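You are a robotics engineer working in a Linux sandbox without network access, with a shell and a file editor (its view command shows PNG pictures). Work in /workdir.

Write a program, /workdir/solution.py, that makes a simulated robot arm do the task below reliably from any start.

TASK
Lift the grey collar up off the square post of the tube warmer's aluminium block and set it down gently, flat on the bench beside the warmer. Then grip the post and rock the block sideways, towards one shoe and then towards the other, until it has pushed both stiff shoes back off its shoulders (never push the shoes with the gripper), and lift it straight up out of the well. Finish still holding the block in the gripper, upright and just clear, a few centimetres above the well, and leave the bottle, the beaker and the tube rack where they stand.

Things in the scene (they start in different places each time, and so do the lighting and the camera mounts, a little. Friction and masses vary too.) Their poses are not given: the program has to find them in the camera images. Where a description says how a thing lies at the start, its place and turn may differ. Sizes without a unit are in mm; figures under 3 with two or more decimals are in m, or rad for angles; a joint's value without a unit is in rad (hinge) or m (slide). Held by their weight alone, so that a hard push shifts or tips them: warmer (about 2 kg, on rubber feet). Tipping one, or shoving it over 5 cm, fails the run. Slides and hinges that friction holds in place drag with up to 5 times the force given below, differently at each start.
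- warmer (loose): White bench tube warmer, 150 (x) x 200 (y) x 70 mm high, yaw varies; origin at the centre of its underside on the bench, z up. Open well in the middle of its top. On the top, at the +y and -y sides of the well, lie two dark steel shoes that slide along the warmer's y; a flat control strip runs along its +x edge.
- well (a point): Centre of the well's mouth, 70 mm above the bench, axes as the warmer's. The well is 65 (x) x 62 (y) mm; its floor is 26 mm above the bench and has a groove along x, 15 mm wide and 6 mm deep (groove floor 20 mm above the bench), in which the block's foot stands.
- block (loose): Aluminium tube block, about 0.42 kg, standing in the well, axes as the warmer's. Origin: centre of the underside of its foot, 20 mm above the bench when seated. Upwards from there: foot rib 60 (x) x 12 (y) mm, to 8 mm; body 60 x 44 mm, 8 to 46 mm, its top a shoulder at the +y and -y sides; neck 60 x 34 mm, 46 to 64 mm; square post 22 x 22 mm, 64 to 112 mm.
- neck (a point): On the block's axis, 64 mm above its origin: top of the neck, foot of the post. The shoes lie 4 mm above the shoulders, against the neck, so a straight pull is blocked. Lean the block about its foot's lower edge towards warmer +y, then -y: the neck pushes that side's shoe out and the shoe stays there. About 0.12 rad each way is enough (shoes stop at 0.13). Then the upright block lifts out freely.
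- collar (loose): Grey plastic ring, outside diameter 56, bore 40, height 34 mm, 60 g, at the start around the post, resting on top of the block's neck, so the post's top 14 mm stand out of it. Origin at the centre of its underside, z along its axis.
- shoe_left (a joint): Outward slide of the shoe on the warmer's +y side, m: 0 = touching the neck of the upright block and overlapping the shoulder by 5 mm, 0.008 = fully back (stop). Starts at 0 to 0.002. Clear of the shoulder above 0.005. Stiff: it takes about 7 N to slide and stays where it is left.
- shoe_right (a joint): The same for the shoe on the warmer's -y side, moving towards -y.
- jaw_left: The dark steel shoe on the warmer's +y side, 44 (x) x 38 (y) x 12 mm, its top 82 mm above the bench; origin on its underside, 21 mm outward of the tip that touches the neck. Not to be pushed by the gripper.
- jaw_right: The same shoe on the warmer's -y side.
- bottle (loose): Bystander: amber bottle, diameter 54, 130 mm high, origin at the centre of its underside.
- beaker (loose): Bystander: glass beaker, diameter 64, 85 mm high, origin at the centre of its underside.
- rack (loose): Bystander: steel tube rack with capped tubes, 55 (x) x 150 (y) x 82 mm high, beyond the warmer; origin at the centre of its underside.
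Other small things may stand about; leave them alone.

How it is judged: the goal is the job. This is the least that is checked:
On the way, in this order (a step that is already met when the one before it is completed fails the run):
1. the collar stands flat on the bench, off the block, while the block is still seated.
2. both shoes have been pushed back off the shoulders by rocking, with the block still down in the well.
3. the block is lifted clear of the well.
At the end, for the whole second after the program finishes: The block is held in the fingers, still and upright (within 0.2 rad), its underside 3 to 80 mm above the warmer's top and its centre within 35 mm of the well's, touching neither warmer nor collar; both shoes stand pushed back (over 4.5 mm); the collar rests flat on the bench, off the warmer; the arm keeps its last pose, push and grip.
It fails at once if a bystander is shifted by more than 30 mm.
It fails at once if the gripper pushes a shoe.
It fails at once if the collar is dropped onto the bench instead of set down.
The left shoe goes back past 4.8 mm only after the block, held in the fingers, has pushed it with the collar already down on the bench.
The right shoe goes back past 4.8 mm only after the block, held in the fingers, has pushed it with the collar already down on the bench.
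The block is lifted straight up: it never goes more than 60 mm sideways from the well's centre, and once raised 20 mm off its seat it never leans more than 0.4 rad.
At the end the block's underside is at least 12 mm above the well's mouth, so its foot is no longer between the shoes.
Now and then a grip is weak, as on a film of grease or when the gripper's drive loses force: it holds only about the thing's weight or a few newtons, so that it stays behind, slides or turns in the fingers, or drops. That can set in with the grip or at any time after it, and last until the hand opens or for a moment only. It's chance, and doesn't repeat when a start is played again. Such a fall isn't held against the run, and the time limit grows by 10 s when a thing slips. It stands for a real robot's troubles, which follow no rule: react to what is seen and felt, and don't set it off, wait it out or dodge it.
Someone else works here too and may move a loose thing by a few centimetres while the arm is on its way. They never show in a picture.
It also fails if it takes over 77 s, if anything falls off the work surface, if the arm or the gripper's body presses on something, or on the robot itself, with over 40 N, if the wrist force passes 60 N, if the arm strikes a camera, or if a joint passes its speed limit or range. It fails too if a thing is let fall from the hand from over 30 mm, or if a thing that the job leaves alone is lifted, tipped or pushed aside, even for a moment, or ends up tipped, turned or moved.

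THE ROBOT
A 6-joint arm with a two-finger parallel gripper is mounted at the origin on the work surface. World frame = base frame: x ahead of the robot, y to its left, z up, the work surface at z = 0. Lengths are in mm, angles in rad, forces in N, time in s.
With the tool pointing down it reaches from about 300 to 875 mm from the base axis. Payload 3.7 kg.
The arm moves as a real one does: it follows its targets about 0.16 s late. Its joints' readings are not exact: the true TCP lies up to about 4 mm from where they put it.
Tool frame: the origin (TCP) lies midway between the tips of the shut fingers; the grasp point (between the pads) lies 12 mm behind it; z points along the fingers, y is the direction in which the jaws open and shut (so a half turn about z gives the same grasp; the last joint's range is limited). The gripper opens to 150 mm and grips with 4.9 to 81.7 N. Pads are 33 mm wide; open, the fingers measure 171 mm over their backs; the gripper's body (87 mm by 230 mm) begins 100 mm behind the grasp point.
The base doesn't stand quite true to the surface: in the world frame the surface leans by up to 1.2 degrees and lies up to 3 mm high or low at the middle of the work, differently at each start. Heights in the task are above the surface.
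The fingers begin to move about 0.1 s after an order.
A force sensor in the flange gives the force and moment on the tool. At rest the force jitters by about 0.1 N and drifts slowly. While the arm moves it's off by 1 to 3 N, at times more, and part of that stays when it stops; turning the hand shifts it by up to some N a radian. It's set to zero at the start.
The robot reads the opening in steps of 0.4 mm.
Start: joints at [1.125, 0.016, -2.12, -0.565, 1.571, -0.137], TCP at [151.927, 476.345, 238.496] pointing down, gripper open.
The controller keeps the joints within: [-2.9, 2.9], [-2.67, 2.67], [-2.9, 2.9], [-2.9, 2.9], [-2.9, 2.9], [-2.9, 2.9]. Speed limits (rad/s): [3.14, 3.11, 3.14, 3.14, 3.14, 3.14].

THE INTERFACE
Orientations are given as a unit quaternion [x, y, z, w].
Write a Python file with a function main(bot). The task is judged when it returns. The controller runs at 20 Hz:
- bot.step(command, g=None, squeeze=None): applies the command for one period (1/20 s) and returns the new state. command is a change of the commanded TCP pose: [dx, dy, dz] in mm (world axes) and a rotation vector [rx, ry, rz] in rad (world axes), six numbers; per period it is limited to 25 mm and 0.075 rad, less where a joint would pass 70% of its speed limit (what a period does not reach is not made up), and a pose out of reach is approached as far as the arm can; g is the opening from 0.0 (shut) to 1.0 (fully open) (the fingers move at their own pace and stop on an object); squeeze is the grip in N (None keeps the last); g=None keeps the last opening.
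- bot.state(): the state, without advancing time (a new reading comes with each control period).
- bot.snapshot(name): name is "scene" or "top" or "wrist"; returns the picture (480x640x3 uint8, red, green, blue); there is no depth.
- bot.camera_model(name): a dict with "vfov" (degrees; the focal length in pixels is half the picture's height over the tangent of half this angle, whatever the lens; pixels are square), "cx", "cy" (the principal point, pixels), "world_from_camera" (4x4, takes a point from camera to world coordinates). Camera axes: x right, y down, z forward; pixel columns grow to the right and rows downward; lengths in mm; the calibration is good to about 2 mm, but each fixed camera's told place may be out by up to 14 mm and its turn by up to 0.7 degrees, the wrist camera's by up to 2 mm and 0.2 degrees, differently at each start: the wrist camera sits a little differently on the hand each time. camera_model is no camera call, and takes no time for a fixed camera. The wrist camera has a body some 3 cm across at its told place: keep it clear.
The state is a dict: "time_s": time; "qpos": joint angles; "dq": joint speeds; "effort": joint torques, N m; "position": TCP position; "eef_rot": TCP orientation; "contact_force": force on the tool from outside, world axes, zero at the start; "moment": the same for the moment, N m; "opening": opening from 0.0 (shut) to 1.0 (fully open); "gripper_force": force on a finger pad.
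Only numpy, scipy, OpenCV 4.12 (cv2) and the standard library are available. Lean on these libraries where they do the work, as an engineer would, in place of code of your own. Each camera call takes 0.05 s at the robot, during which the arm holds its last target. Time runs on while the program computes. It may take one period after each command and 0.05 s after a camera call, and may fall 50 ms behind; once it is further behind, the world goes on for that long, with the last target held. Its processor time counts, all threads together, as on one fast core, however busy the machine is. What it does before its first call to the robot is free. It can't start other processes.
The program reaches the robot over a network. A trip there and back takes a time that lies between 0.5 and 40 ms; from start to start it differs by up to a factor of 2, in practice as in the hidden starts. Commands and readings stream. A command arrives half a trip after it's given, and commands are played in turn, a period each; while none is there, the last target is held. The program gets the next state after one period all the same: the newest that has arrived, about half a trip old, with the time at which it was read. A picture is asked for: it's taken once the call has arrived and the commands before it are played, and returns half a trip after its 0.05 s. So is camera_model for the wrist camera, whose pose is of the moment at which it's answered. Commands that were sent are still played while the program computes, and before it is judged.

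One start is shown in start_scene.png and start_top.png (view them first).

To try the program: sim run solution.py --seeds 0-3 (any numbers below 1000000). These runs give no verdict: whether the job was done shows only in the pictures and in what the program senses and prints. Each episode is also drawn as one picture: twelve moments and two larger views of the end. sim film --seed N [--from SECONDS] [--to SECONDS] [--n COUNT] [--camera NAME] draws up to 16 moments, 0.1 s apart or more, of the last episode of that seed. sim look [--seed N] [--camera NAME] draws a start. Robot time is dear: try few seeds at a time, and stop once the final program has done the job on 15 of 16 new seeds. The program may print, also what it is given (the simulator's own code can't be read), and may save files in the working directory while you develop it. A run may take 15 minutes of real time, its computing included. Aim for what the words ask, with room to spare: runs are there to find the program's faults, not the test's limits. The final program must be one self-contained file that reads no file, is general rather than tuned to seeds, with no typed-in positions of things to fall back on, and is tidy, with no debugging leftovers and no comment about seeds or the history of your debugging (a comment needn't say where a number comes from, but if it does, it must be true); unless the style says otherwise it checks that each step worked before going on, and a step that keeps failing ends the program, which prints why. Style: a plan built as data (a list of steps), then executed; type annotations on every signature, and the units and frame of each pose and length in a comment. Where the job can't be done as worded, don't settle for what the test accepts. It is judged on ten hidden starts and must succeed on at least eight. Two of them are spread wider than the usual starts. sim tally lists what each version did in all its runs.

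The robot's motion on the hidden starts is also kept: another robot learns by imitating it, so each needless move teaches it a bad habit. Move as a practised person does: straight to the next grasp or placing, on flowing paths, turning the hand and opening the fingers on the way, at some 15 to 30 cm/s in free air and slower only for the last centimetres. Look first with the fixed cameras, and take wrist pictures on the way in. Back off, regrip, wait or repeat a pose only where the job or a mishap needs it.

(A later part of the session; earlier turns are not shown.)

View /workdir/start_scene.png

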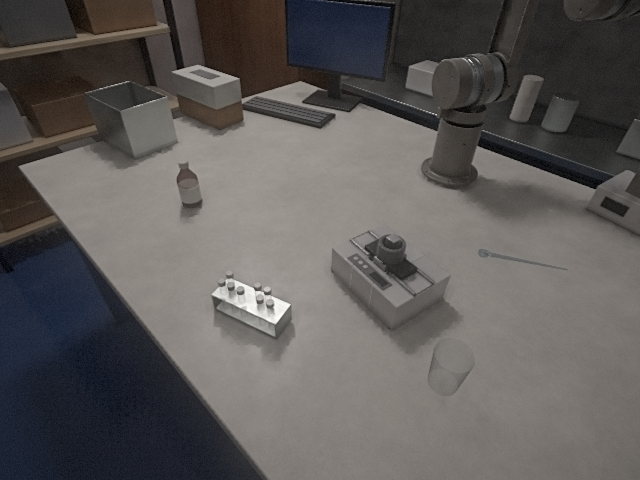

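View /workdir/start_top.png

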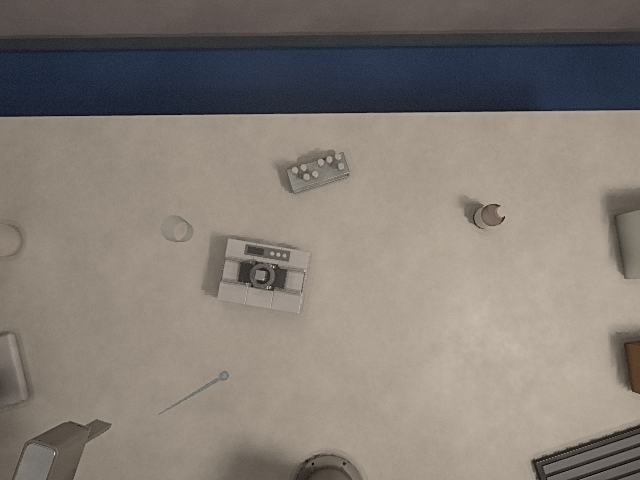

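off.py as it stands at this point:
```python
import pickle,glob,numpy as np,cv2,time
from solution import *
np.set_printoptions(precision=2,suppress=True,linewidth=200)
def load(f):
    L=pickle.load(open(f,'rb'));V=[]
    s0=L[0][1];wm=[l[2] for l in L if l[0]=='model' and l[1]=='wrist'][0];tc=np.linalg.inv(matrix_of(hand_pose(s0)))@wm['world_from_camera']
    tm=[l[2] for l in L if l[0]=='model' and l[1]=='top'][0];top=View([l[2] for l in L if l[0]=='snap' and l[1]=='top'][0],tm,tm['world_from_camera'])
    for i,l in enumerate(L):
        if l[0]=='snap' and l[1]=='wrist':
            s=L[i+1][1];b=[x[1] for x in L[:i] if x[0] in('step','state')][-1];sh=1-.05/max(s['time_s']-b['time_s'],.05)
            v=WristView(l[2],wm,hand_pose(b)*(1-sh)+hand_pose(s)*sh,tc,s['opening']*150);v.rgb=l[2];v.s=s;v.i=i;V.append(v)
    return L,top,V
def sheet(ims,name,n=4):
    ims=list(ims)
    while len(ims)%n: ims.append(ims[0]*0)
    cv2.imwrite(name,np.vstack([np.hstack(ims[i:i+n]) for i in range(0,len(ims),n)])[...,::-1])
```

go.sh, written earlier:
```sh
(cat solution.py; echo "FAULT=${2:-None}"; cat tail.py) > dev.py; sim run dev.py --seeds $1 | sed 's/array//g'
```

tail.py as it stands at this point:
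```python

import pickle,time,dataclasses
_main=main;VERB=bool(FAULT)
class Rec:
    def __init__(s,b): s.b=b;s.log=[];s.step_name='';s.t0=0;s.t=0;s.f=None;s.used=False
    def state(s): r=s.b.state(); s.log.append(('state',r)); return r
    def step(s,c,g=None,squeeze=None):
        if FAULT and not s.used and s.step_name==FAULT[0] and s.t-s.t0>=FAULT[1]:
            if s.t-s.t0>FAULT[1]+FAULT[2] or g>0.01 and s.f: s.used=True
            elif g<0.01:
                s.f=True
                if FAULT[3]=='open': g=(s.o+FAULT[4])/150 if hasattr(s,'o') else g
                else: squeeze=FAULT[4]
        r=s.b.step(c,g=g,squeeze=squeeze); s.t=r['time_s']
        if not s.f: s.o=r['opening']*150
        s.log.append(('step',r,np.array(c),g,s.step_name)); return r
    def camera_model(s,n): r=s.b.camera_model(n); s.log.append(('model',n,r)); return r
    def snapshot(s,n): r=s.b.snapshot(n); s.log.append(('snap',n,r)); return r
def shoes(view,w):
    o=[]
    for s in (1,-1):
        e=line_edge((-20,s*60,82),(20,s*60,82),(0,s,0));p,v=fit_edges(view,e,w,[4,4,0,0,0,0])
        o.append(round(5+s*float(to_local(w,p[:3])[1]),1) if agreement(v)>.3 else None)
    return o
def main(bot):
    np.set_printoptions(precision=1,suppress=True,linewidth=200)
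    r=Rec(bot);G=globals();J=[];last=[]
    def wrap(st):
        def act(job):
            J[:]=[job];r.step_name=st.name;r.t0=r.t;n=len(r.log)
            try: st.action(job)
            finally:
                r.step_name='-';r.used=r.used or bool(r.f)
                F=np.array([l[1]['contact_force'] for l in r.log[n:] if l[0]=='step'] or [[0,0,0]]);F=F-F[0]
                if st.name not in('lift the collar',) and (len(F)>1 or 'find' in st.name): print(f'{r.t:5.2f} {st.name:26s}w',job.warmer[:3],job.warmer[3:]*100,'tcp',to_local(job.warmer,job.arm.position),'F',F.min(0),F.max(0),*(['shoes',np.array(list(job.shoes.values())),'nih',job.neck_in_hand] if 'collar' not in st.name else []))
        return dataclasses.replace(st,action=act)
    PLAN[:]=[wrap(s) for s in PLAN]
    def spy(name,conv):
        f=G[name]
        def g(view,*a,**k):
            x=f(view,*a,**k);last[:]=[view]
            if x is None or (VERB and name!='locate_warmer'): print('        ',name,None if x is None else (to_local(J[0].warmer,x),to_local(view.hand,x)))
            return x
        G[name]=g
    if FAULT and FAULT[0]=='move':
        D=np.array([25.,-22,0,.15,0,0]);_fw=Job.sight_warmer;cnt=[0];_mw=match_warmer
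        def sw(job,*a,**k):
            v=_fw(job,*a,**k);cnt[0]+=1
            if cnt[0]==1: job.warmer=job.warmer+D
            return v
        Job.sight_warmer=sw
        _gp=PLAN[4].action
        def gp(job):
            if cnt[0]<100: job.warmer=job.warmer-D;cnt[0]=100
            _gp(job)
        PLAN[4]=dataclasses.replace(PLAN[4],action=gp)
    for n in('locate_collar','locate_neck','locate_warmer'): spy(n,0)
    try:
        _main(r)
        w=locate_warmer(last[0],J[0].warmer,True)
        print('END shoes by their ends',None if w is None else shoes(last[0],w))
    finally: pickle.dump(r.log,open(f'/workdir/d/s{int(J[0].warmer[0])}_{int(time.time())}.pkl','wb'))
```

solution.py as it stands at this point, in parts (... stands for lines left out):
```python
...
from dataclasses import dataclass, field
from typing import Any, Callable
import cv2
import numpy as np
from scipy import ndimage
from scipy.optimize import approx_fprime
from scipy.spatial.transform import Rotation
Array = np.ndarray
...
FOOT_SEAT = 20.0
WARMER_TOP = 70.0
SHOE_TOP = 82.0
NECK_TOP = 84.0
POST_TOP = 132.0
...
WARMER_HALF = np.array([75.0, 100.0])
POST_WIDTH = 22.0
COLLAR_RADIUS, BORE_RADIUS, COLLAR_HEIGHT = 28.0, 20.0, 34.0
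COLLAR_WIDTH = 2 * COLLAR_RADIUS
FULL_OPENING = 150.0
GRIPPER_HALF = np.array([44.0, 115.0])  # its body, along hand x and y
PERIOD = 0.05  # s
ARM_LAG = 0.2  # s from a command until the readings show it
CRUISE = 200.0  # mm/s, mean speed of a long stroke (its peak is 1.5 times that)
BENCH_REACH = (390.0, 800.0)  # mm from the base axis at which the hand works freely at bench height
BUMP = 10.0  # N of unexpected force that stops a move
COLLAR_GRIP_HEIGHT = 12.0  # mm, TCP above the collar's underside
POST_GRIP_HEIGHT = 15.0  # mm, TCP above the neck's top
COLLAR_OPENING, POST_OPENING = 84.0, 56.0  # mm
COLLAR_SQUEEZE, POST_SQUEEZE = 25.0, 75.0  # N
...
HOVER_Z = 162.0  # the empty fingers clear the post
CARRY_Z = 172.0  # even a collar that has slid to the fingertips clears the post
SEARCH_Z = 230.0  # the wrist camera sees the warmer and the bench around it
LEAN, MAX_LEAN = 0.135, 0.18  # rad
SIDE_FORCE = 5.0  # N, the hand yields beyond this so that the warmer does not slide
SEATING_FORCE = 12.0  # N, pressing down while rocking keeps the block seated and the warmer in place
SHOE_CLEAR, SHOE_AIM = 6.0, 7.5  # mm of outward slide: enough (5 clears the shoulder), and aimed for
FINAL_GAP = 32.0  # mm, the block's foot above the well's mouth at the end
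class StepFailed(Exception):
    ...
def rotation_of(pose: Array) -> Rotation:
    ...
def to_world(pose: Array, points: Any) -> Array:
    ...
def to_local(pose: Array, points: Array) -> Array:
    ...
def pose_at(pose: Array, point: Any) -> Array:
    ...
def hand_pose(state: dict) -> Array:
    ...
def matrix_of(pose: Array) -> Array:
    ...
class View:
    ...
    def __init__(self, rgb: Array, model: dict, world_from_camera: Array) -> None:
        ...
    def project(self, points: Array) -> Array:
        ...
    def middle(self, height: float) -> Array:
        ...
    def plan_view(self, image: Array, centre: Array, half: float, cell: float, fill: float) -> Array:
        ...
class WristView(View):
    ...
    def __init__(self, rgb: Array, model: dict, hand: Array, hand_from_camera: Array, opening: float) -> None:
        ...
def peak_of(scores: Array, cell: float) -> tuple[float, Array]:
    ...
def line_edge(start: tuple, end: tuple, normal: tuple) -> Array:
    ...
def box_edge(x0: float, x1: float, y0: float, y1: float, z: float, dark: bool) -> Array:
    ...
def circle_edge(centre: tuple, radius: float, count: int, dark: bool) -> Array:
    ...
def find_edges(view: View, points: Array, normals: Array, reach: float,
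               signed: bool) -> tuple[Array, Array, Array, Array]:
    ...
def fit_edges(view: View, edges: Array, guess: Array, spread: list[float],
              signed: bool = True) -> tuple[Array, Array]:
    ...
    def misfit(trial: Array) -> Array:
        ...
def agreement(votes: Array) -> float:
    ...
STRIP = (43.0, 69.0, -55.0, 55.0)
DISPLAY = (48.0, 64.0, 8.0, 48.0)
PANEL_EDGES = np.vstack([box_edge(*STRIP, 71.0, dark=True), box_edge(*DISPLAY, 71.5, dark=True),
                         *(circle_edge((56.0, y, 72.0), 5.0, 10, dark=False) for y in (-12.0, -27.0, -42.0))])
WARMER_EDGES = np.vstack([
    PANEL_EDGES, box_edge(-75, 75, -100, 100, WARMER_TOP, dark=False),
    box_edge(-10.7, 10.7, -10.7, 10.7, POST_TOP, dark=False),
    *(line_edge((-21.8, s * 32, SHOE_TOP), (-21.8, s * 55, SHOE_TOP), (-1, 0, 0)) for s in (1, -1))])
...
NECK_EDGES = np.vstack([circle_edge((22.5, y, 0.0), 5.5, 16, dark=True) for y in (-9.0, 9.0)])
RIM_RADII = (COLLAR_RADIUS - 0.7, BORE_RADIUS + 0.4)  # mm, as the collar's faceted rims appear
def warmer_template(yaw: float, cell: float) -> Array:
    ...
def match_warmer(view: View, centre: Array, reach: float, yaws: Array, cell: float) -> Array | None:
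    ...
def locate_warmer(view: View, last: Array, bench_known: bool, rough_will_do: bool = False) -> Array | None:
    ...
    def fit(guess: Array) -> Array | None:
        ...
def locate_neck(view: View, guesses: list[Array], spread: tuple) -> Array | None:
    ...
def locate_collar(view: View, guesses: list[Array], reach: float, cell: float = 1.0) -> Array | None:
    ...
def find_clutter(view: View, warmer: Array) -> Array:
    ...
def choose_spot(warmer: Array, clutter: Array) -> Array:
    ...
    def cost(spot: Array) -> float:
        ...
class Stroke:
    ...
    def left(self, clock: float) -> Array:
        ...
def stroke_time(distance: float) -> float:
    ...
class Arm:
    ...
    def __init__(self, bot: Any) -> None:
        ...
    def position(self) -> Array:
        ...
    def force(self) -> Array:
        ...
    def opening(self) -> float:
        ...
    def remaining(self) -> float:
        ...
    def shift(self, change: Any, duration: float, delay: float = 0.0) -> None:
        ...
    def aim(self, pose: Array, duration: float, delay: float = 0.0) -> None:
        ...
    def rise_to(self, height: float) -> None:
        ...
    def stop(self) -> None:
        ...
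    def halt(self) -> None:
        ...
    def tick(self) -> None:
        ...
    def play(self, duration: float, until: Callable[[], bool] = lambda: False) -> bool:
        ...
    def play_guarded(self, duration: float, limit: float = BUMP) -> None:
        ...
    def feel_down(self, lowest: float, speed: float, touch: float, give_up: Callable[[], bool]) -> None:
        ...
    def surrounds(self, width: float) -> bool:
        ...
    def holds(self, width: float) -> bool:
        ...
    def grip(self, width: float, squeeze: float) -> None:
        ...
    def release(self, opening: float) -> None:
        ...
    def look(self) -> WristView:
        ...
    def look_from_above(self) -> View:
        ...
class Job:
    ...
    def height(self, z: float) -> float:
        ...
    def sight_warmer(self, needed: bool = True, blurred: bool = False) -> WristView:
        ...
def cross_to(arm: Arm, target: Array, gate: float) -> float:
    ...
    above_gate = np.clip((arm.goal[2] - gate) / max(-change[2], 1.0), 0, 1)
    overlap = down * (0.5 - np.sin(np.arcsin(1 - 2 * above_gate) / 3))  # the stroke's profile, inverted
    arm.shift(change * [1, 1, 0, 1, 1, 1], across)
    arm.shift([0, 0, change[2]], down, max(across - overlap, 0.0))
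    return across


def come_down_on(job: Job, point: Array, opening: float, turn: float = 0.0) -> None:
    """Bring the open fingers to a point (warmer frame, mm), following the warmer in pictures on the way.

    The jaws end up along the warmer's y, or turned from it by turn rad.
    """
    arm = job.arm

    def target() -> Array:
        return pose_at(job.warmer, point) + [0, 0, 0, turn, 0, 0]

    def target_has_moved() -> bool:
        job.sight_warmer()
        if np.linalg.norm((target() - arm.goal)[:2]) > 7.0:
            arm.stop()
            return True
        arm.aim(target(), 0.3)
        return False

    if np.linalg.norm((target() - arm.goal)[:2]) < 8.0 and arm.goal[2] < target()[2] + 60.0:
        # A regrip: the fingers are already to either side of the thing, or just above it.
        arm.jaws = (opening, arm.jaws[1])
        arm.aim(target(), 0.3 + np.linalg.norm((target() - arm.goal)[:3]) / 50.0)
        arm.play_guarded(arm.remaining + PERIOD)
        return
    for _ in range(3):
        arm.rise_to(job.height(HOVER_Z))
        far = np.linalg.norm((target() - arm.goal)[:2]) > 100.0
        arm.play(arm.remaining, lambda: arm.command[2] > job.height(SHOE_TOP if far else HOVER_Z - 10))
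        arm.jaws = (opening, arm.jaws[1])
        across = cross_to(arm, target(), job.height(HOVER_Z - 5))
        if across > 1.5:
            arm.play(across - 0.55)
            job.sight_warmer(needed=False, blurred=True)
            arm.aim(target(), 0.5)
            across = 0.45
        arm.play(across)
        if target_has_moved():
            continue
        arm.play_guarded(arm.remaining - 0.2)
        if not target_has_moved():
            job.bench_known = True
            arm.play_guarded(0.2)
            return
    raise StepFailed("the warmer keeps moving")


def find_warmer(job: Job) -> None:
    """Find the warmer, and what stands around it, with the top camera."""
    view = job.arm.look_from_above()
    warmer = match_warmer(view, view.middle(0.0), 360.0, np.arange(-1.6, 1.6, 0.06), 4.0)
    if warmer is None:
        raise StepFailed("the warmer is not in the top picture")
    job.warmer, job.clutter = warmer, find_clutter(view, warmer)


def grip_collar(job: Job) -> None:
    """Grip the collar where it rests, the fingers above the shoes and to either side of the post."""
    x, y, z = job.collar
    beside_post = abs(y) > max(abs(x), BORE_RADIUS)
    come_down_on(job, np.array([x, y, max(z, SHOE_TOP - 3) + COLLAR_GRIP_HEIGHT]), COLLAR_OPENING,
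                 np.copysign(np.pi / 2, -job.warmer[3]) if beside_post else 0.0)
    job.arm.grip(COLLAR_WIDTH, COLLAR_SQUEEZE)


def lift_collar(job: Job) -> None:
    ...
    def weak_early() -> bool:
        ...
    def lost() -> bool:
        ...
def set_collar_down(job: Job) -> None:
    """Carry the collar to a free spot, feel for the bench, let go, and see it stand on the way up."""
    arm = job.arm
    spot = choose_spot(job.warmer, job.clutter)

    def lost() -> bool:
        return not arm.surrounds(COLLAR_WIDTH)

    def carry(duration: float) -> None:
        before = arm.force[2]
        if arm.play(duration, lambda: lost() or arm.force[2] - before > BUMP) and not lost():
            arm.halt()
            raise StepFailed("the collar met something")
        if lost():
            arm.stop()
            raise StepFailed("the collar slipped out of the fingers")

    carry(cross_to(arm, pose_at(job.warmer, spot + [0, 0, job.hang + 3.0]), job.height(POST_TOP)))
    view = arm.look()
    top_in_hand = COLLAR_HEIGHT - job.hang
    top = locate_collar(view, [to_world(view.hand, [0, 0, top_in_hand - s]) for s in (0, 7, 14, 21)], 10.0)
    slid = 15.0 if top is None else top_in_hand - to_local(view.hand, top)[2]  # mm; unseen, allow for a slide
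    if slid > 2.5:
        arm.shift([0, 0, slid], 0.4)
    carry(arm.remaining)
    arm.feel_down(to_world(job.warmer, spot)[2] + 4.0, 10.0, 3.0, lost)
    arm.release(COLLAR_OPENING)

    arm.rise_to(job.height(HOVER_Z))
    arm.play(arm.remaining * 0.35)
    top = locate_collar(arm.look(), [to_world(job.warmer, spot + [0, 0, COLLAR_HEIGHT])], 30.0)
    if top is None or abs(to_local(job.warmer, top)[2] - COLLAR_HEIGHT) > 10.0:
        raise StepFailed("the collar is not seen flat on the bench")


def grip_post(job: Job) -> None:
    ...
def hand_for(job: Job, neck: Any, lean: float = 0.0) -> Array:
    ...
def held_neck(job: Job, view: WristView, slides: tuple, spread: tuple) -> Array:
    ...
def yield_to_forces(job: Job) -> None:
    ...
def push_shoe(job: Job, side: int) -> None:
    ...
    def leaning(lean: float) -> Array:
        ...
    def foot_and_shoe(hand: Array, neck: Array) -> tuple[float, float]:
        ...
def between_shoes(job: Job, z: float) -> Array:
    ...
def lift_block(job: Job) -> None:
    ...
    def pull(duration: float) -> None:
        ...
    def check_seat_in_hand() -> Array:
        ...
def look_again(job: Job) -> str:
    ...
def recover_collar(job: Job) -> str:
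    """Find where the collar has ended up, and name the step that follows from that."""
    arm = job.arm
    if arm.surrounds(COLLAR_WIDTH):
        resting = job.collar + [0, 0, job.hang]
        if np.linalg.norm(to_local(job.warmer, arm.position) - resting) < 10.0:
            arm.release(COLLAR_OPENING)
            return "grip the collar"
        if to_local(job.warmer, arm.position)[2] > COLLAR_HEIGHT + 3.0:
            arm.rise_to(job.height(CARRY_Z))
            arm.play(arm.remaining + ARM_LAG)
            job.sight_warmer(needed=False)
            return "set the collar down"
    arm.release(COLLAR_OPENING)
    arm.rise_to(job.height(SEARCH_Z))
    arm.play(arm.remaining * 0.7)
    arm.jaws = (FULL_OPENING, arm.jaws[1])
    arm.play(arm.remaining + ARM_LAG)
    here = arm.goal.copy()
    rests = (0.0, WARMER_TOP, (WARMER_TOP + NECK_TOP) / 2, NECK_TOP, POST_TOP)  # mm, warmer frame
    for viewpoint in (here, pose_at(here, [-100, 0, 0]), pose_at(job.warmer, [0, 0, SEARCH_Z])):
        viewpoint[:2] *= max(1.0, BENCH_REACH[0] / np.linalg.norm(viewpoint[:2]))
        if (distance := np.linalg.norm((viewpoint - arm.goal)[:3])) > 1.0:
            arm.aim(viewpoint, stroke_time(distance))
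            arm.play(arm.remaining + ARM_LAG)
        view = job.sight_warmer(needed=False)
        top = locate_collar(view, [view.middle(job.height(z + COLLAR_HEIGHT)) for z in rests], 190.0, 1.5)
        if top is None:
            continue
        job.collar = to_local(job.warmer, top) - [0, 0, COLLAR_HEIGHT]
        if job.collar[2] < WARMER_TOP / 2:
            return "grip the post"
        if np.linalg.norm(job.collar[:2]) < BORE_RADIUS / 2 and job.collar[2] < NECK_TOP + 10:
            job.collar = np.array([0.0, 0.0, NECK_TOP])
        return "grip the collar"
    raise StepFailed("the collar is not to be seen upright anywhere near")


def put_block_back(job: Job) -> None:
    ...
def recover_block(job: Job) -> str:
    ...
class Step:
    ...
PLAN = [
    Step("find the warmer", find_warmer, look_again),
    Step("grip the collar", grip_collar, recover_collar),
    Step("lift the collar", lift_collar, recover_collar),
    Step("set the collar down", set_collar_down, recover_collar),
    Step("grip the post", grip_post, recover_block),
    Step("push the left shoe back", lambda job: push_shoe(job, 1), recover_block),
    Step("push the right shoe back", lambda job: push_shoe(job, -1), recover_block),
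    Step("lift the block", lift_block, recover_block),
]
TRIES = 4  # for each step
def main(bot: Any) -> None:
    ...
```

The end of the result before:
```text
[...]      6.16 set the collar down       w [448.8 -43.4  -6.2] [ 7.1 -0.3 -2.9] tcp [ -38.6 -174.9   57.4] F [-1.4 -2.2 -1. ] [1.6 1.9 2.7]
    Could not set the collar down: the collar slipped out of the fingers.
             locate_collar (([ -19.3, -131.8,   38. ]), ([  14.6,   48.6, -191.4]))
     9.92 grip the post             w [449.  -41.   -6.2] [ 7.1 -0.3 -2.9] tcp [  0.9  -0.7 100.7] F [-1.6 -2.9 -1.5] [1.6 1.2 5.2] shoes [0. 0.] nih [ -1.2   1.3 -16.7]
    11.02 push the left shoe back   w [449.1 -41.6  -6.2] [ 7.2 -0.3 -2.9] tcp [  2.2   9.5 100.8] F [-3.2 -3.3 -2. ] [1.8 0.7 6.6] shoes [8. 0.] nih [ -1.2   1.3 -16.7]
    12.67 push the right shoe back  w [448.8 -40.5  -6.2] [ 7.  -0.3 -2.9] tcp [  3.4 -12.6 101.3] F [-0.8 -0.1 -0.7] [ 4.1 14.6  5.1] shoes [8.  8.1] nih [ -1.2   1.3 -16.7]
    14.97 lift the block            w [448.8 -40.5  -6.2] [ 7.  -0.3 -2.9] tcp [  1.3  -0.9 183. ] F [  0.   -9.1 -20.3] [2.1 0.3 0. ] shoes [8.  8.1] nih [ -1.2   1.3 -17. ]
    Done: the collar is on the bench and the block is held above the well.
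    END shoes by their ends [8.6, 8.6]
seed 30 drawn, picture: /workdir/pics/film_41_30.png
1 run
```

```bash
cd /workdir; cat > r2.py <<'E'
from off import *
L,top,V=load(glob.glob('d/s476*')[0]);o=[v.rgb for v in V[-3:]]
L,top,V=load(glob.glob('d/s448*')[0]);o+=[v.rgb for v in V[3:6]]
sheet(o,'m0.png',3)
E
python3 r2.py
```

View /workdir/m0.png

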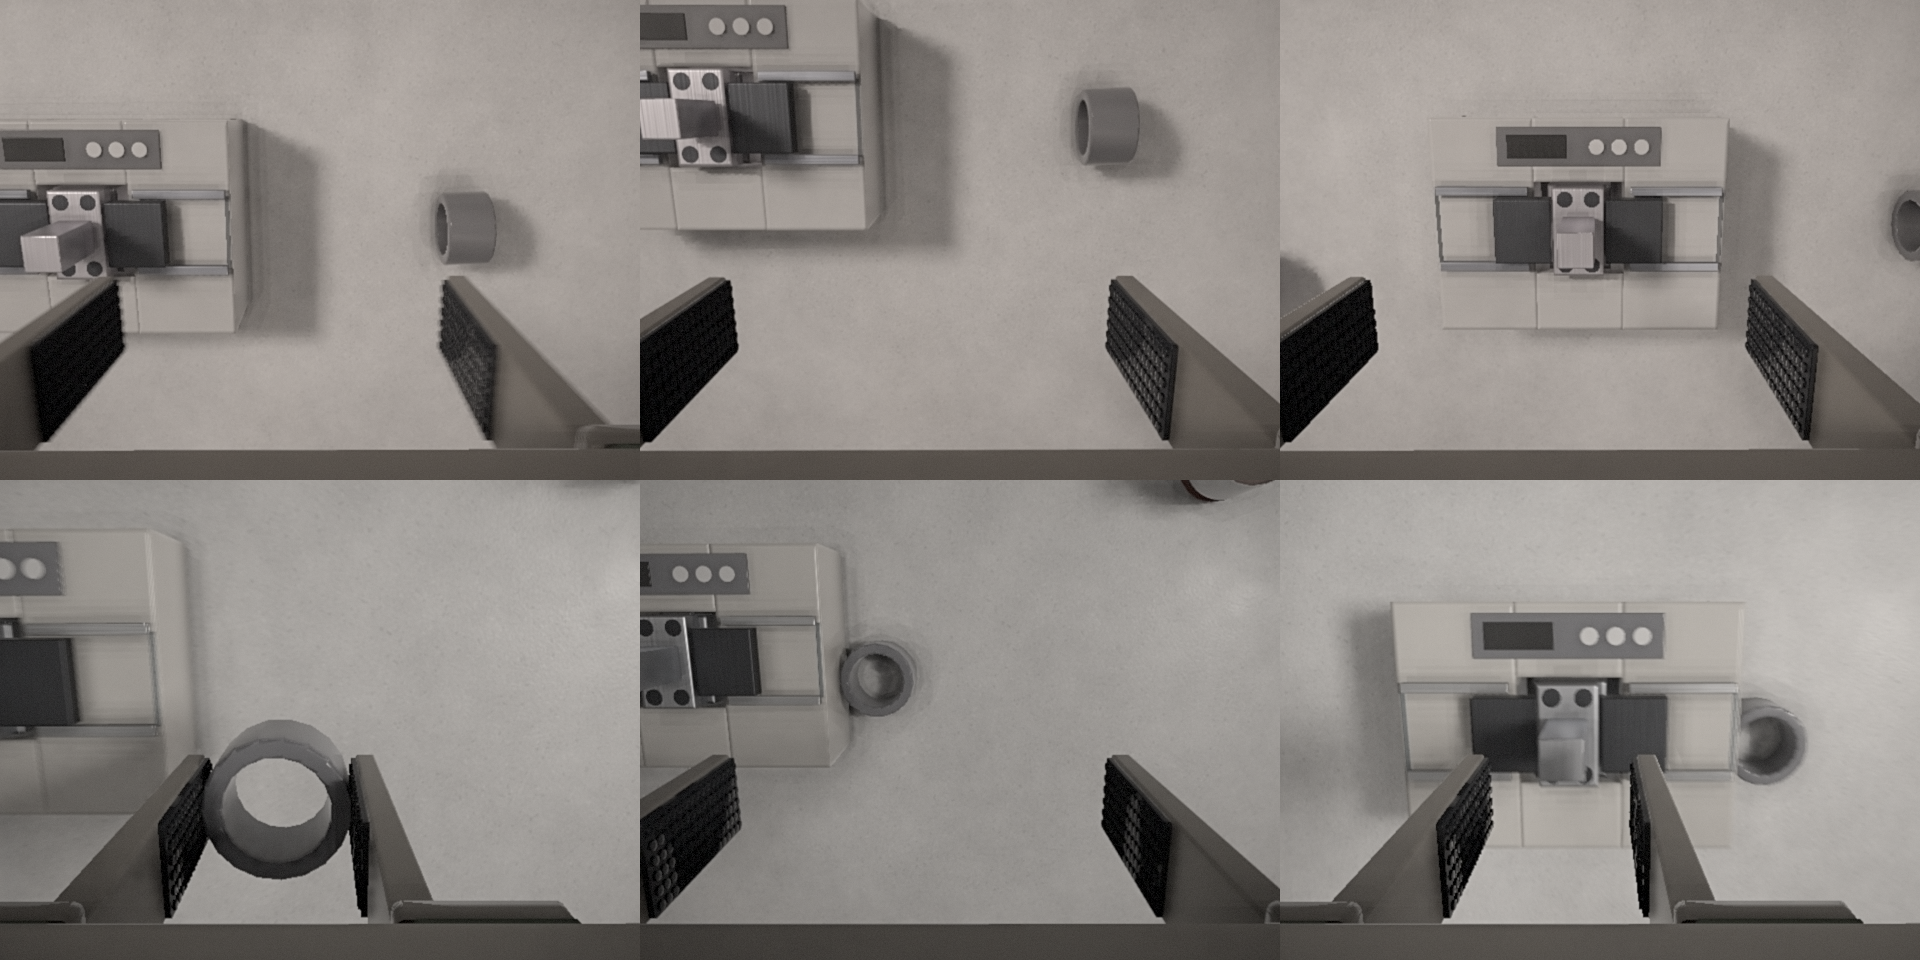

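```bash
cd /workdir; python3 - <<'E'
exec(open('ed.py').read())
rep('''        if arm.play(duration, lambda: lost() or arm.force[2] - before > BUMP) and not lost():
            arm.halt()
            raise StepFailed("the collar met something")
        if lost():
            arm.stop()
            raise StepFailed("the collar slipped out of the fingers")
''','''        if arm.play(duration, lambda: lost() or arm.force[2] - before > BUMP):
            arm.halt()
            raise StepFailed("the collar slipped out of the fingers" if lost() else "the collar met something")
''')
rep('''    arm.release(COLLAR_OPENING)
    arm.rise_to(job.height(SEARCH_Z))
    arm.play(arm.remaining * 0.7)
    arm.jaws = (FULL_OPENING, arm.jaws[1])
    arm.play(arm.remaining + ARM_LAG)
''','''        arm.release(COLLAR_OPENING)
    arm.rise_to(job.height(SEARCH_Z))
    arm.play(arm.remaining, lambda: arm.position[2] > job.height(POST_TOP + 10.0))
    arm.release(FULL_OPENING)
    arm.play(arm.remaining + ARM_LAG)
''')
rep('''        if job.collar[2] < WARMER_TOP / 2:
            return "grip the post"
        if np''','''        if job.collar[2] < WARMER_TOP / 2:
            job.collar[2] = 0.0
            gap = np.linalg.norm(np.maximum(np.abs(job.collar[:2]) - WARMER_HALF, 0)) - COLLAR_RADIUS
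            return "grip the post" if gap > 8.0 else "grip the collar"
        if np''')
between('    """Grip the collar where it rests','    job.arm.grip(COLLAR_WIDTH','''    """Grip the collar where it rests, the fingers clear of the shoes, the post and the warmer's sides."""
    x, y, z = job.collar
    if z > WARMER_TOP / 2:
        z = max(z, SHOE_TOP - 3.0)
    turn = np.copysign(np.pi / 2, -job.warmer[3]) if abs(y) > max(abs(x), BORE_RADIUS) else 0.0
    come_down_on(job, np.array([x, y, z + COLLAR_GRIP_HEIGHT]), COLLAR_OPENING, turn)
''')
rep('''    def target_has_moved() -> bool:
        job.sight_warmer()
''','''    def target_has_moved() -> bool:
        job.sight_warmer(needed=not point[:2].any() or job.bench_known is False)
''') if 0 else 0
rep('''    def target_has_moved() -> bool:
        job.sight_warmer()
''','''    def target_has_moved() -> bool:
        job.sight_warmer(needed=np.linalg.norm(point[:2]) < BORE_RADIUS)  # from further out it may be out of view
''')
rep('''    arm.feel_down(to_world(job.warmer, spot)[2] + 4.0, 10.0, 3.0, lost)
''','''    arm.feel_down(to_world(job.warmer, spot)[2] + 4.0, 10.0, 3.0, lost)
    if lost():
        raise StepFailed("the collar slipped out of the fingers")
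''')
save()
t=open('tail.py').read()
t=t.replace("    for n in('locate_collar'","""    if FAULT and FAULT[0]=='near':
        _cs=choose_spot;c=[0]
        def cs(w,cl):
            c[0]+=1
            return np.array([0,-150.,0]) if c[0]==1 else _cs(w,cl)
        G['choose_spot']=cs;G['WARMER_HALF']=np.array([75.,118.]);_sd=PLAN[3].action
        def sd(job):
            _sd(job)
            if c[0]==1: raise StepFailed('test')
        PLAN[3]=dataclasses.replace(PLAN[3],action=sd)
    for n in('locate_collar'""")
open('tail.py','w').write(t)
E
(sh go.sh 30 "('set the collar down',1.1,.3,'open',2)"; sh go.sh 32 "('near',0,0,0,0)") | grep -v 'locate_neck ('
```

```text
seed 30: ran (18.57 s)
  peaks (forces smoothed over 0.04 s; joint_speed as a share of its limit): {'wrist_N': 26.1, 'joint_speed': 0.35}
  printed:
     0.00 find the warmer           w [438.4 -46.5   0. ] [8. 0. 0.] tcp [-244.1  543.6  237.8] F [0 0 0] [0 0 0] shoes [0. 0.] nih [  0.   0. -15.]
     4.01 grip the collar           w [448.8 -43.4  -6.2] [ 7.1 -0.3 -2.9] tcp [ 0.6 -0.1 97.5] F [-1.2 -1.4 -2. ] [3.7 2.2 2.7]
    Could not lift the collar: the grip on the collar gave way.
     6.06 grip the collar           w [448.8 -43.4  -6.2] [ 7.1 -0.3 -2.9] tcp [ 0.4  0.7 96.8] F [-0.1 -0.2 -0.2] [0.4 0.4 0.7]
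             locate_collar (([ -32.8, -170. ,  168.8]), ([ 1.9,  1.2, 23.2]))
     8.26 set the collar down       w [448.8 -43.4  -6.2] [ 7.1 -0.3 -2.9] tcp [ -39.2 -175.2   49.1] F [-1.8 -0.3  0. ] [1.9 3.  3.1]
    Could not set the collar down: the collar slipped out of the fingers.
             locate_collar (([ -36.3, -139.3,   39.4]), ([  -3. ,   38.4, -191.4]))
    12.17 grip the post             w [448.6 -43.3  -6.2] [ 7.1 -0.3 -2.9] tcp [  0.9  -0.7 100.7] F [-2.  -2.9 -1.4] [0.9 1.1 4.4] shoes [0. 0.] nih [ -1.2   1.3 -16.7]
    13.27 push the left shoe back   w [448.7 -43.8  -6.2] [ 7.3 -0.3 -2.9] tcp [  2.3   9.4 100.7] F [-2.7 -2.6 -1.9] [1.9 0.4 7.2] shoes [7.9 0. ] nih [ -1.2   1.3 -16.7]
    14.92 push the right shoe back  w [448.5 -42.8  -6.2] [ 7.1 -0.3 -2.9] tcp [  3.3 -12.6 101.2] F [-0.8 -0.2 -0.7] [ 4.4 14.9  5.5] shoes [7.9 8.1] nih [ -1.2   1.3 -16.7]
    17.23 lift the block            w [448.5 -42.8  -6.2] [ 7.1 -0.3 -2.9] tcp [  1.2  -0.9 182.9] F [ -0.6 -10.2 -20.8] [2.5 0.2 0. ] shoes [7.9 8.1] nih [ -1.2   1.3 -17. ]
    Done: the collar is on the bench and the block is held above the well.
    END shoes by their ends [8.7, 8.5]
seed 30 drawn, picture: /workdir/pics/film_42_30.png
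1 run
seed 32: stopped at 25.49 s: the force at the wrist passed 60 N (25.49 s, 0.05 s of it while the program computed)
  peaks (forces smoothed over 0.04 s; joint_speed as a share of its limit): {'wrist_N': 62.77, 'joint_speed': 0.45}
  printed:
     0.00 find the warmer           w [481.5  58.8   0. ] [-10.   0.   0.] tcp [-369.7  382.4  238.2] F [0 0 0] [0 0 0] shoes [0. 0.] nih [  0.   0. -15.]
     3.71 grip the collar           w [485.4  39.6   0.3] [-14.7  -0.1  -0.8] tcp [ 0.5 -0.1 97.1] F [-3.7 -0.9 -1.7] [0.3 3.5 2.5]
             locate_collar (([   2.8, -142.8,  168. ]), ([ 1.2,  1.4, 21.3]))
             locate_collar (([   2.2, -148.8,   35. ]), ([ 3.7,  1.6, -1.6]))
     7.31 set the collar down       w [485.4  39.6   0.3] [-14.7  -0.1  -0.8] tcp [  -1.3 -150.2   46.7] F [ -4.3 -17.7  -7.2] [ 1.5  0.9 13.7]
    Could not set the collar down: test.
             locate_collar (([   2.3, -153.7,   35.4]), ([   0.4,    2.2, -193.8]))
             locate_warmer None
             locate_warmer None
    11.71 grip the collar           w [478.1  33.6   0.3] [ 0.4 -0.1 -0.8] tcp [   3.3 -153.1   20.4] F [-1.2 -3.4 -2.2] [5.  0.4 1.6]
    Could not grip the collar: the hand met something.
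             locate_warmer None
             locate_collar (([  -7. , -144.2,   36.7]), ([   9.4,   13.4, -193.7]))
             locate_warmer None
             locate_warmer None
    18.62 grip the collar           w [486.1  33.6   0.3] [-14.6  -0.1  -0.8] tcp [  -6.4 -143.3   18.7] F [-3.1 -0.6 -1.6] [0.6 4.9 1.9]
    Could not grip the collar: the hand met something.
             locate_warmer None
             locate_collar (([   7.4, -141.6,   31.9]), ([  -2.1,    9.7, -198.6]))
             locate_warmer None
             locate_warmer None
    25.42 grip the collar           w [486.1  25.6   0.3] [-54.6  -0.1  -0.8] tcp [  13.  -140.7   32.6] F [-2.9 -5.4 -0.9] [1.  0.4 2. ]
seed 32 drawn, picture: /workdir/pics/film_43_32.png
1 run
```

```bash
cd /workdir; sim film --seed 32 --from 17.5 --to 18.8 --n 4 --camera scene; cat > r2.py <<'E'
from off import *
import os
f=max(glob.glob('d/s*'),key=os.path.getmtime);L,top,V=load(f)
for l in L:
    if l[0] in('step','state') and 17.9<l[1]['time_s']<18.8: s=l[1];print(l[0],round(s['time_s'],2),hand_pose(s),s['contact_force'],s['moment'],s['gripper_force'],s['qpos'])
sheet([v.rgb for v in V[-9:-3]],'m0.png',3)
E
python3 r2.py; ls -t pics | head -1
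```

View /workdir/m0.png

```text
picture: /workdir/pics/part_1_32.png
step 17.92 [ 458.99 -107.06  143.41   -1.71    0.     -0.01] [ 0.09  3.16 -0.47] [-0.02  0.09 -0.04] 0.0 [-0.38  0.15 -2.37 -0.96  1.57  1.33]
step 17.97 [ 459.75 -107.36  134.37   -1.71   -0.     -0.01] [0.11 2.86 0.03] [-0.04  0.   -0.05] 0.0 [-0.38  0.18 -2.39 -1.01  1.57  1.34]
step 18.02 [ 460.2  -107.55  124.03   -1.71   -0.     -0.01] [0.33 1.76 1.25] [-0.05 -0.   -0.04] 0.0 [-0.38  0.21 -2.4  -1.05  1.57  1.34]
step 18.07 [ 460.   -107.52  112.76   -1.71   -0.     -0.01] [0.14 2.25 0.5 ] [-0.05  0.01 -0.04] 0.0 [-0.38  0.25 -2.42 -1.1   1.57  1.34]
step 18.12 [ 459.68 -107.39  101.41   -1.72   -0.     -0.01] [ 0.06  3.79 -0.19] [-0.04  0.02 -0.04] 0.0 [-0.38  0.28 -2.43 -1.15  1.57  1.34]
step 18.17 [ 459.47 -107.32   90.38   -1.72   -0.     -0.01] [0.08 4.64 0.43] [-0.04  0.02 -0.04] 0.0 [-0.38  0.32 -2.44 -1.2   1.57  1.34]
step 18.22 [ 459.29 -107.25   79.76   -1.72   -0.     -0.01] [-1.53  4.54  0.07] [-0.05  0.02 -0.04] 0.0 [-0.38  0.36 -2.45 -1.25  1.57  1.34]
step 18.27 [ 459.16 -107.19   69.6    -1.72   -0.     -0.01] [-0.13  3.66  0.04] [-0.04  0.01 -0.04] 0.0 [-0.38  0.39 -2.46 -1.29  1.57  1.34]
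step 18.32 [ 459.06 -107.16   59.98   -1.72   -0.     -0.01] [-0.18  2.91 -0.51] [-0.05  0.02 -0.04] 0.0 [-0.38  0.43 -2.47 -1.33  1.57  1.34]
step 18.37 [ 458.95 -107.14   50.98   -1.72    0.     -0.01] [-0.22  2.5  -1.11] [-0.05  0.01 -0.04] 0.0 [-0.38  0.46 -2.47 -1.37  1.57  1.34]
step 18.42 [ 458.8  -107.07   42.63   -1.72    0.     -0.01] [-0.02  2.81 -1.62] [-0.04  0.01 -0.04] 0.0 [-0.38  0.49 -2.48 -1.41  1.57  1.34]
step 18.47 [ 458.61 -106.99   35.07   -1.72    0.     -0.01] [ 0.39  3.17 -0.4 ] [-0.04  0.02 -0.04] 0.0 [-0.38  0.52 -2.48 -1.44  1.57  1.34]
state 18.52 [ 461.76 -107.91   30.92   -1.72   -0.     -0.02] [ 3.21  3.63 30.11] [-0.07 -2.14  0.04] 16.745184518628378 [-0.38  0.55 -2.48 -1.48  1.57  1.34]
step 18.57 [ 461.22 -108.02   24.87   -1.72   -0.     -0.01] [ 0.65  2.29 -0.2 ] [-0.14 -0.09 -0.05] 0.0 [-0.38  0.57 -2.49 -1.5   1.57  1.34]
step 18.62 [ 458.79 -107.15   18.87   -1.72    0.     -0.01] [ 0.84  3.93 -1.23] [-0.02  0.03 -0.04] 0.07306596715352498 [-0.38  0.59 -2.49 -1.51  1.57  1.34]
step 18.67 [ 457.37 -106.59   15.8    -1.72    0.     -0.  ] [ 0.64  3.83 -2.76] [-0.03  0.03 -0.03] 0.040280872890434694 [-0.38  0.6  -2.49 -1.51  1.57  1.34]
step 18.72 [ 457.26 -106.57   16.92   -1.72    0.      0.  ] [ 0.58  3.74 -1.68] [-0.01  0.05 -0.03] 0.0 [-0.38  0.59 -2.49 -1.5   1.57  1.34]
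step 18.77 [ 458.67 -107.17   20.93   -1.72    0.     -0.  ] [ 0.55  2.94 -0.43] [-0.04  0.01 -0.03] 0.0 [-0.38  0.58 -2.48 -1.49  1.57  1.34]
part_1_32.png
```

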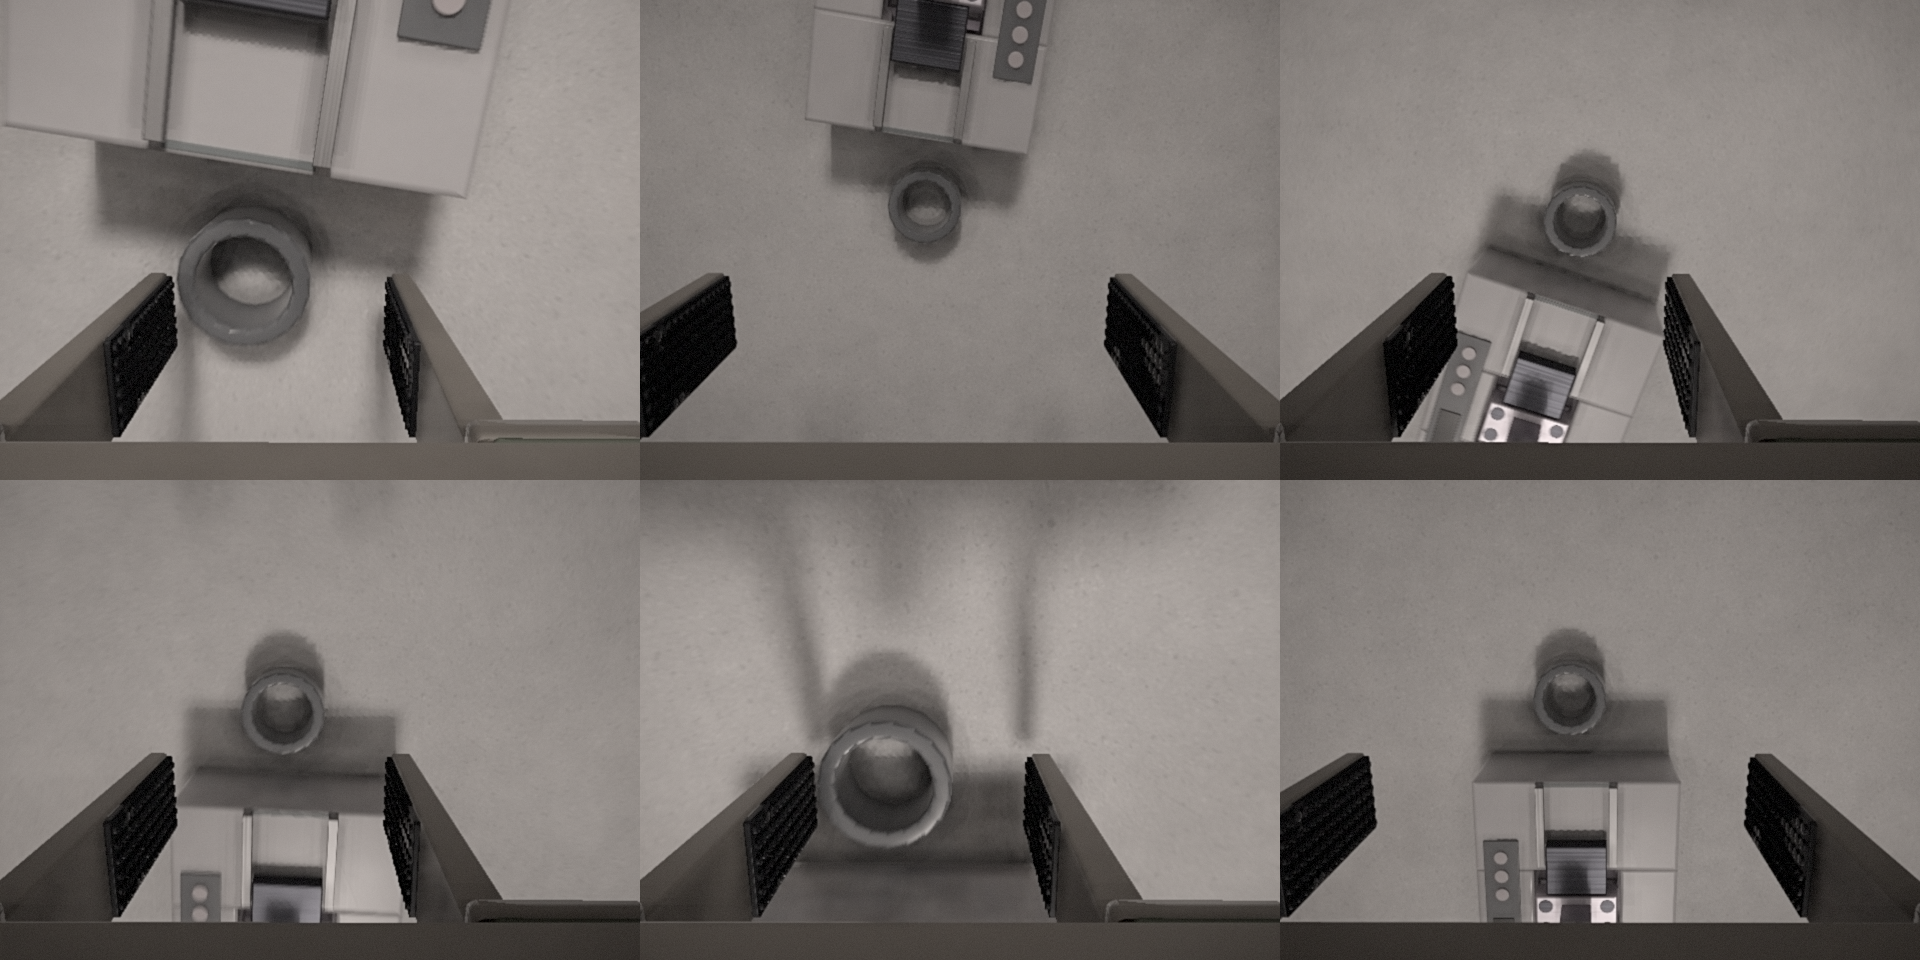

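```bash
cd /workdir; python3 - <<'E'
exec(open('ed.py').read())
between("def come_down_on","def find_warmer",'''def come_down_on(job: Job, point: Array, opening: float, turn: float = 0.0) -> None:
    """Bring the open fingers to a point (warmer frame, mm), the jaws along its y but for a turn (rad).

    On the way to the post, wrist pictures keep track of the warmer, which may be moved meanwhile.
    """
    arm = job.arm
    to_post = np.linalg.norm(point[:2]) < BORE_RADIUS

    def target() -> Array:
        return pose_at(job.warmer, point) + [0, 0, 0, turn, 0, 0]

    def off_by() -> float:
        return float(np.linalg.norm((target() - arm.goal)[:2]))

    def target_has_moved() -> bool:
        if to_post:
            job.sight_warmer()
        if off_by() > 7.0:
            arm.stop()
            return True
        arm.aim(target(), 0.3)
        return False

    if off_by() < 8.0 and arm.goal[2] < target()[2] + 60.0:
        # A regrip: the fingers are already to either side of the thing, or just above it.
        arm.jaws = (opening, arm.jaws[1])
        arm.aim(target(), 0.3 + np.linalg.norm((target() - arm.goal)[:3]) / 50.0)
        arm.play_guarded(arm.remaining + PERIOD)
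        return
    for _ in range(3):
        set_off_at = job.height(SHOE_TOP if off_by() > 100.0 else HOVER_Z - 10.0)
        arm.rise_to(job.height(HOVER_Z))
        arm.play(arm.remaining, lambda: arm.command[2] > set_off_at)
        arm.jaws = (opening, arm.jaws[1])
        across = cross_to(arm, target(), job.height(HOVER_Z - 5.0))
        if across > 1.5 and not job.bench_known:
            arm.play(across - 0.55)
            job.sight_warmer(needed=False, blurred=True)
            arm.aim(target(), 0.5)
            across = 0.45
        arm.play(across)
        if target_has_moved():
            continue
        arm.play_guarded(arm.remaining - 0.2)
        if not target_has_moved():
            job.bench_known = True
            arm.play_guarded(0.2)
            return
    raise StepFailed("the warmer keeps moving")


''')
save()
E
sed -i 's/-150\./-166./; s/118\./135./' tail.py; sh go.sh 32 "('near',0,0,0,0)" | grep -v 'locate_neck ('
```

```text
seed 32: ran (25.77 s)
  peaks (forces smoothed over 0.04 s; joint_speed as a share of its limit): {'wrist_N': 15.6, 'joint_speed': 0.44}
  printed:
     0.00 find the warmer           w [481.5  58.8   0. ] [-10.   0.   0.] tcp [-369.7  382.4  238.2] F [0 0 0] [0 0 0] shoes [0. 0.] nih [  0.   0. -15.]
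     3.71 grip the collar           w [485.4  39.6   0.3] [-14.7  -0.1  -0.8] tcp [ 0.5 -0.1 97.1] F [-3.7 -0.9 -1.7] [0.3 3.5 2.5]
             locate_collar (([   2.8, -158.8,  167.8]), ([ 1.1,  1.5, 21.1]))
             locate_collar (([   2.2, -164.8,   35.2]), ([ 2.6,  1.1, -2.7]))
     7.36 set the collar down       w [485.4  39.6   0.3] [-14.7  -0.1  -0.8] tcp [  -0.4 -165.8   47.9] F [-2.3 -1.5 -1.9] [ 1.5  0.9 13.7]
    Could not set the collar down: test.
             locate_collar (([   1.7, -164.9,   35.3]), ([   0.1,    2.2, -194.3]))
    11.96 grip the collar           w [485.6  40.8   0.3] [-14.5  -0.1  -0.8] tcp [   2.5 -165.    13.3] F [-0.8 -3.3 -1. ] [3.5 0.4 1.1]
             locate_collar (([  -1.8, -207.6,  167.8]), ([-3.5,  1.4, 20.3]))
             locate_collar (([  -2.5, -208.7,   35.2]), ([-2.2,  0.8, -4. ]))
    17.06 set the collar down       w [485.6  40.8   0.3] [-14.5  -0.1  -0.8] tcp [  -0.4 -209.4   49.1] F [-4.1 -0.3 -0.6] [ 0.1  3.4 14.8]
    19.41 grip the post             w [485.4  39.5   0.3] [-14.8  -0.1  -0.8] tcp [ 0.4  0.5 99.9] F [-1.8 -2.4 -2.5] [0.6 3.  1.5] shoes [0. 0.] nih [ -0.7   1.3 -15.9]
    20.51 push the left shoe back   w [485.3  39.4   0.3] [-14.9  -0.1  -0.8] tcp [  1.9   8.3 100. ] F [-3.3 -4.   0. ] [ 0.5  1.2 10.1] shoes [7.3 0. ] nih [ -0.7   1.3 -15.9]
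    22.12 push the right shoe back  w [485.4  39.8   0.3] [-14.8  -0.1  -0.8] tcp [  2.1 -12.  100.1] F [-0.8 -0.2 -3.1] [ 6.4 10.2  1.8] shoes [7.3 7.6] nih [ -0.7   1.3 -15.9]
    24.42 lift the block            w [485.4  39.8   0.3] [-14.8  -0.1  -0.8] tcp [  0.5  -1.3 181.7] F [ -0.1  -7.  -18.1] [2.7 0.4 0.6] shoes [7.3 7.6] nih [ -0.8   1.4 -16.6]
    Done: the collar is on the bench and the block is held above the well.
    END shoes by their ends [7.8, 8.1]
seed 32 drawn, picture: /workdir/pics/film_44_32.png
1 run
```

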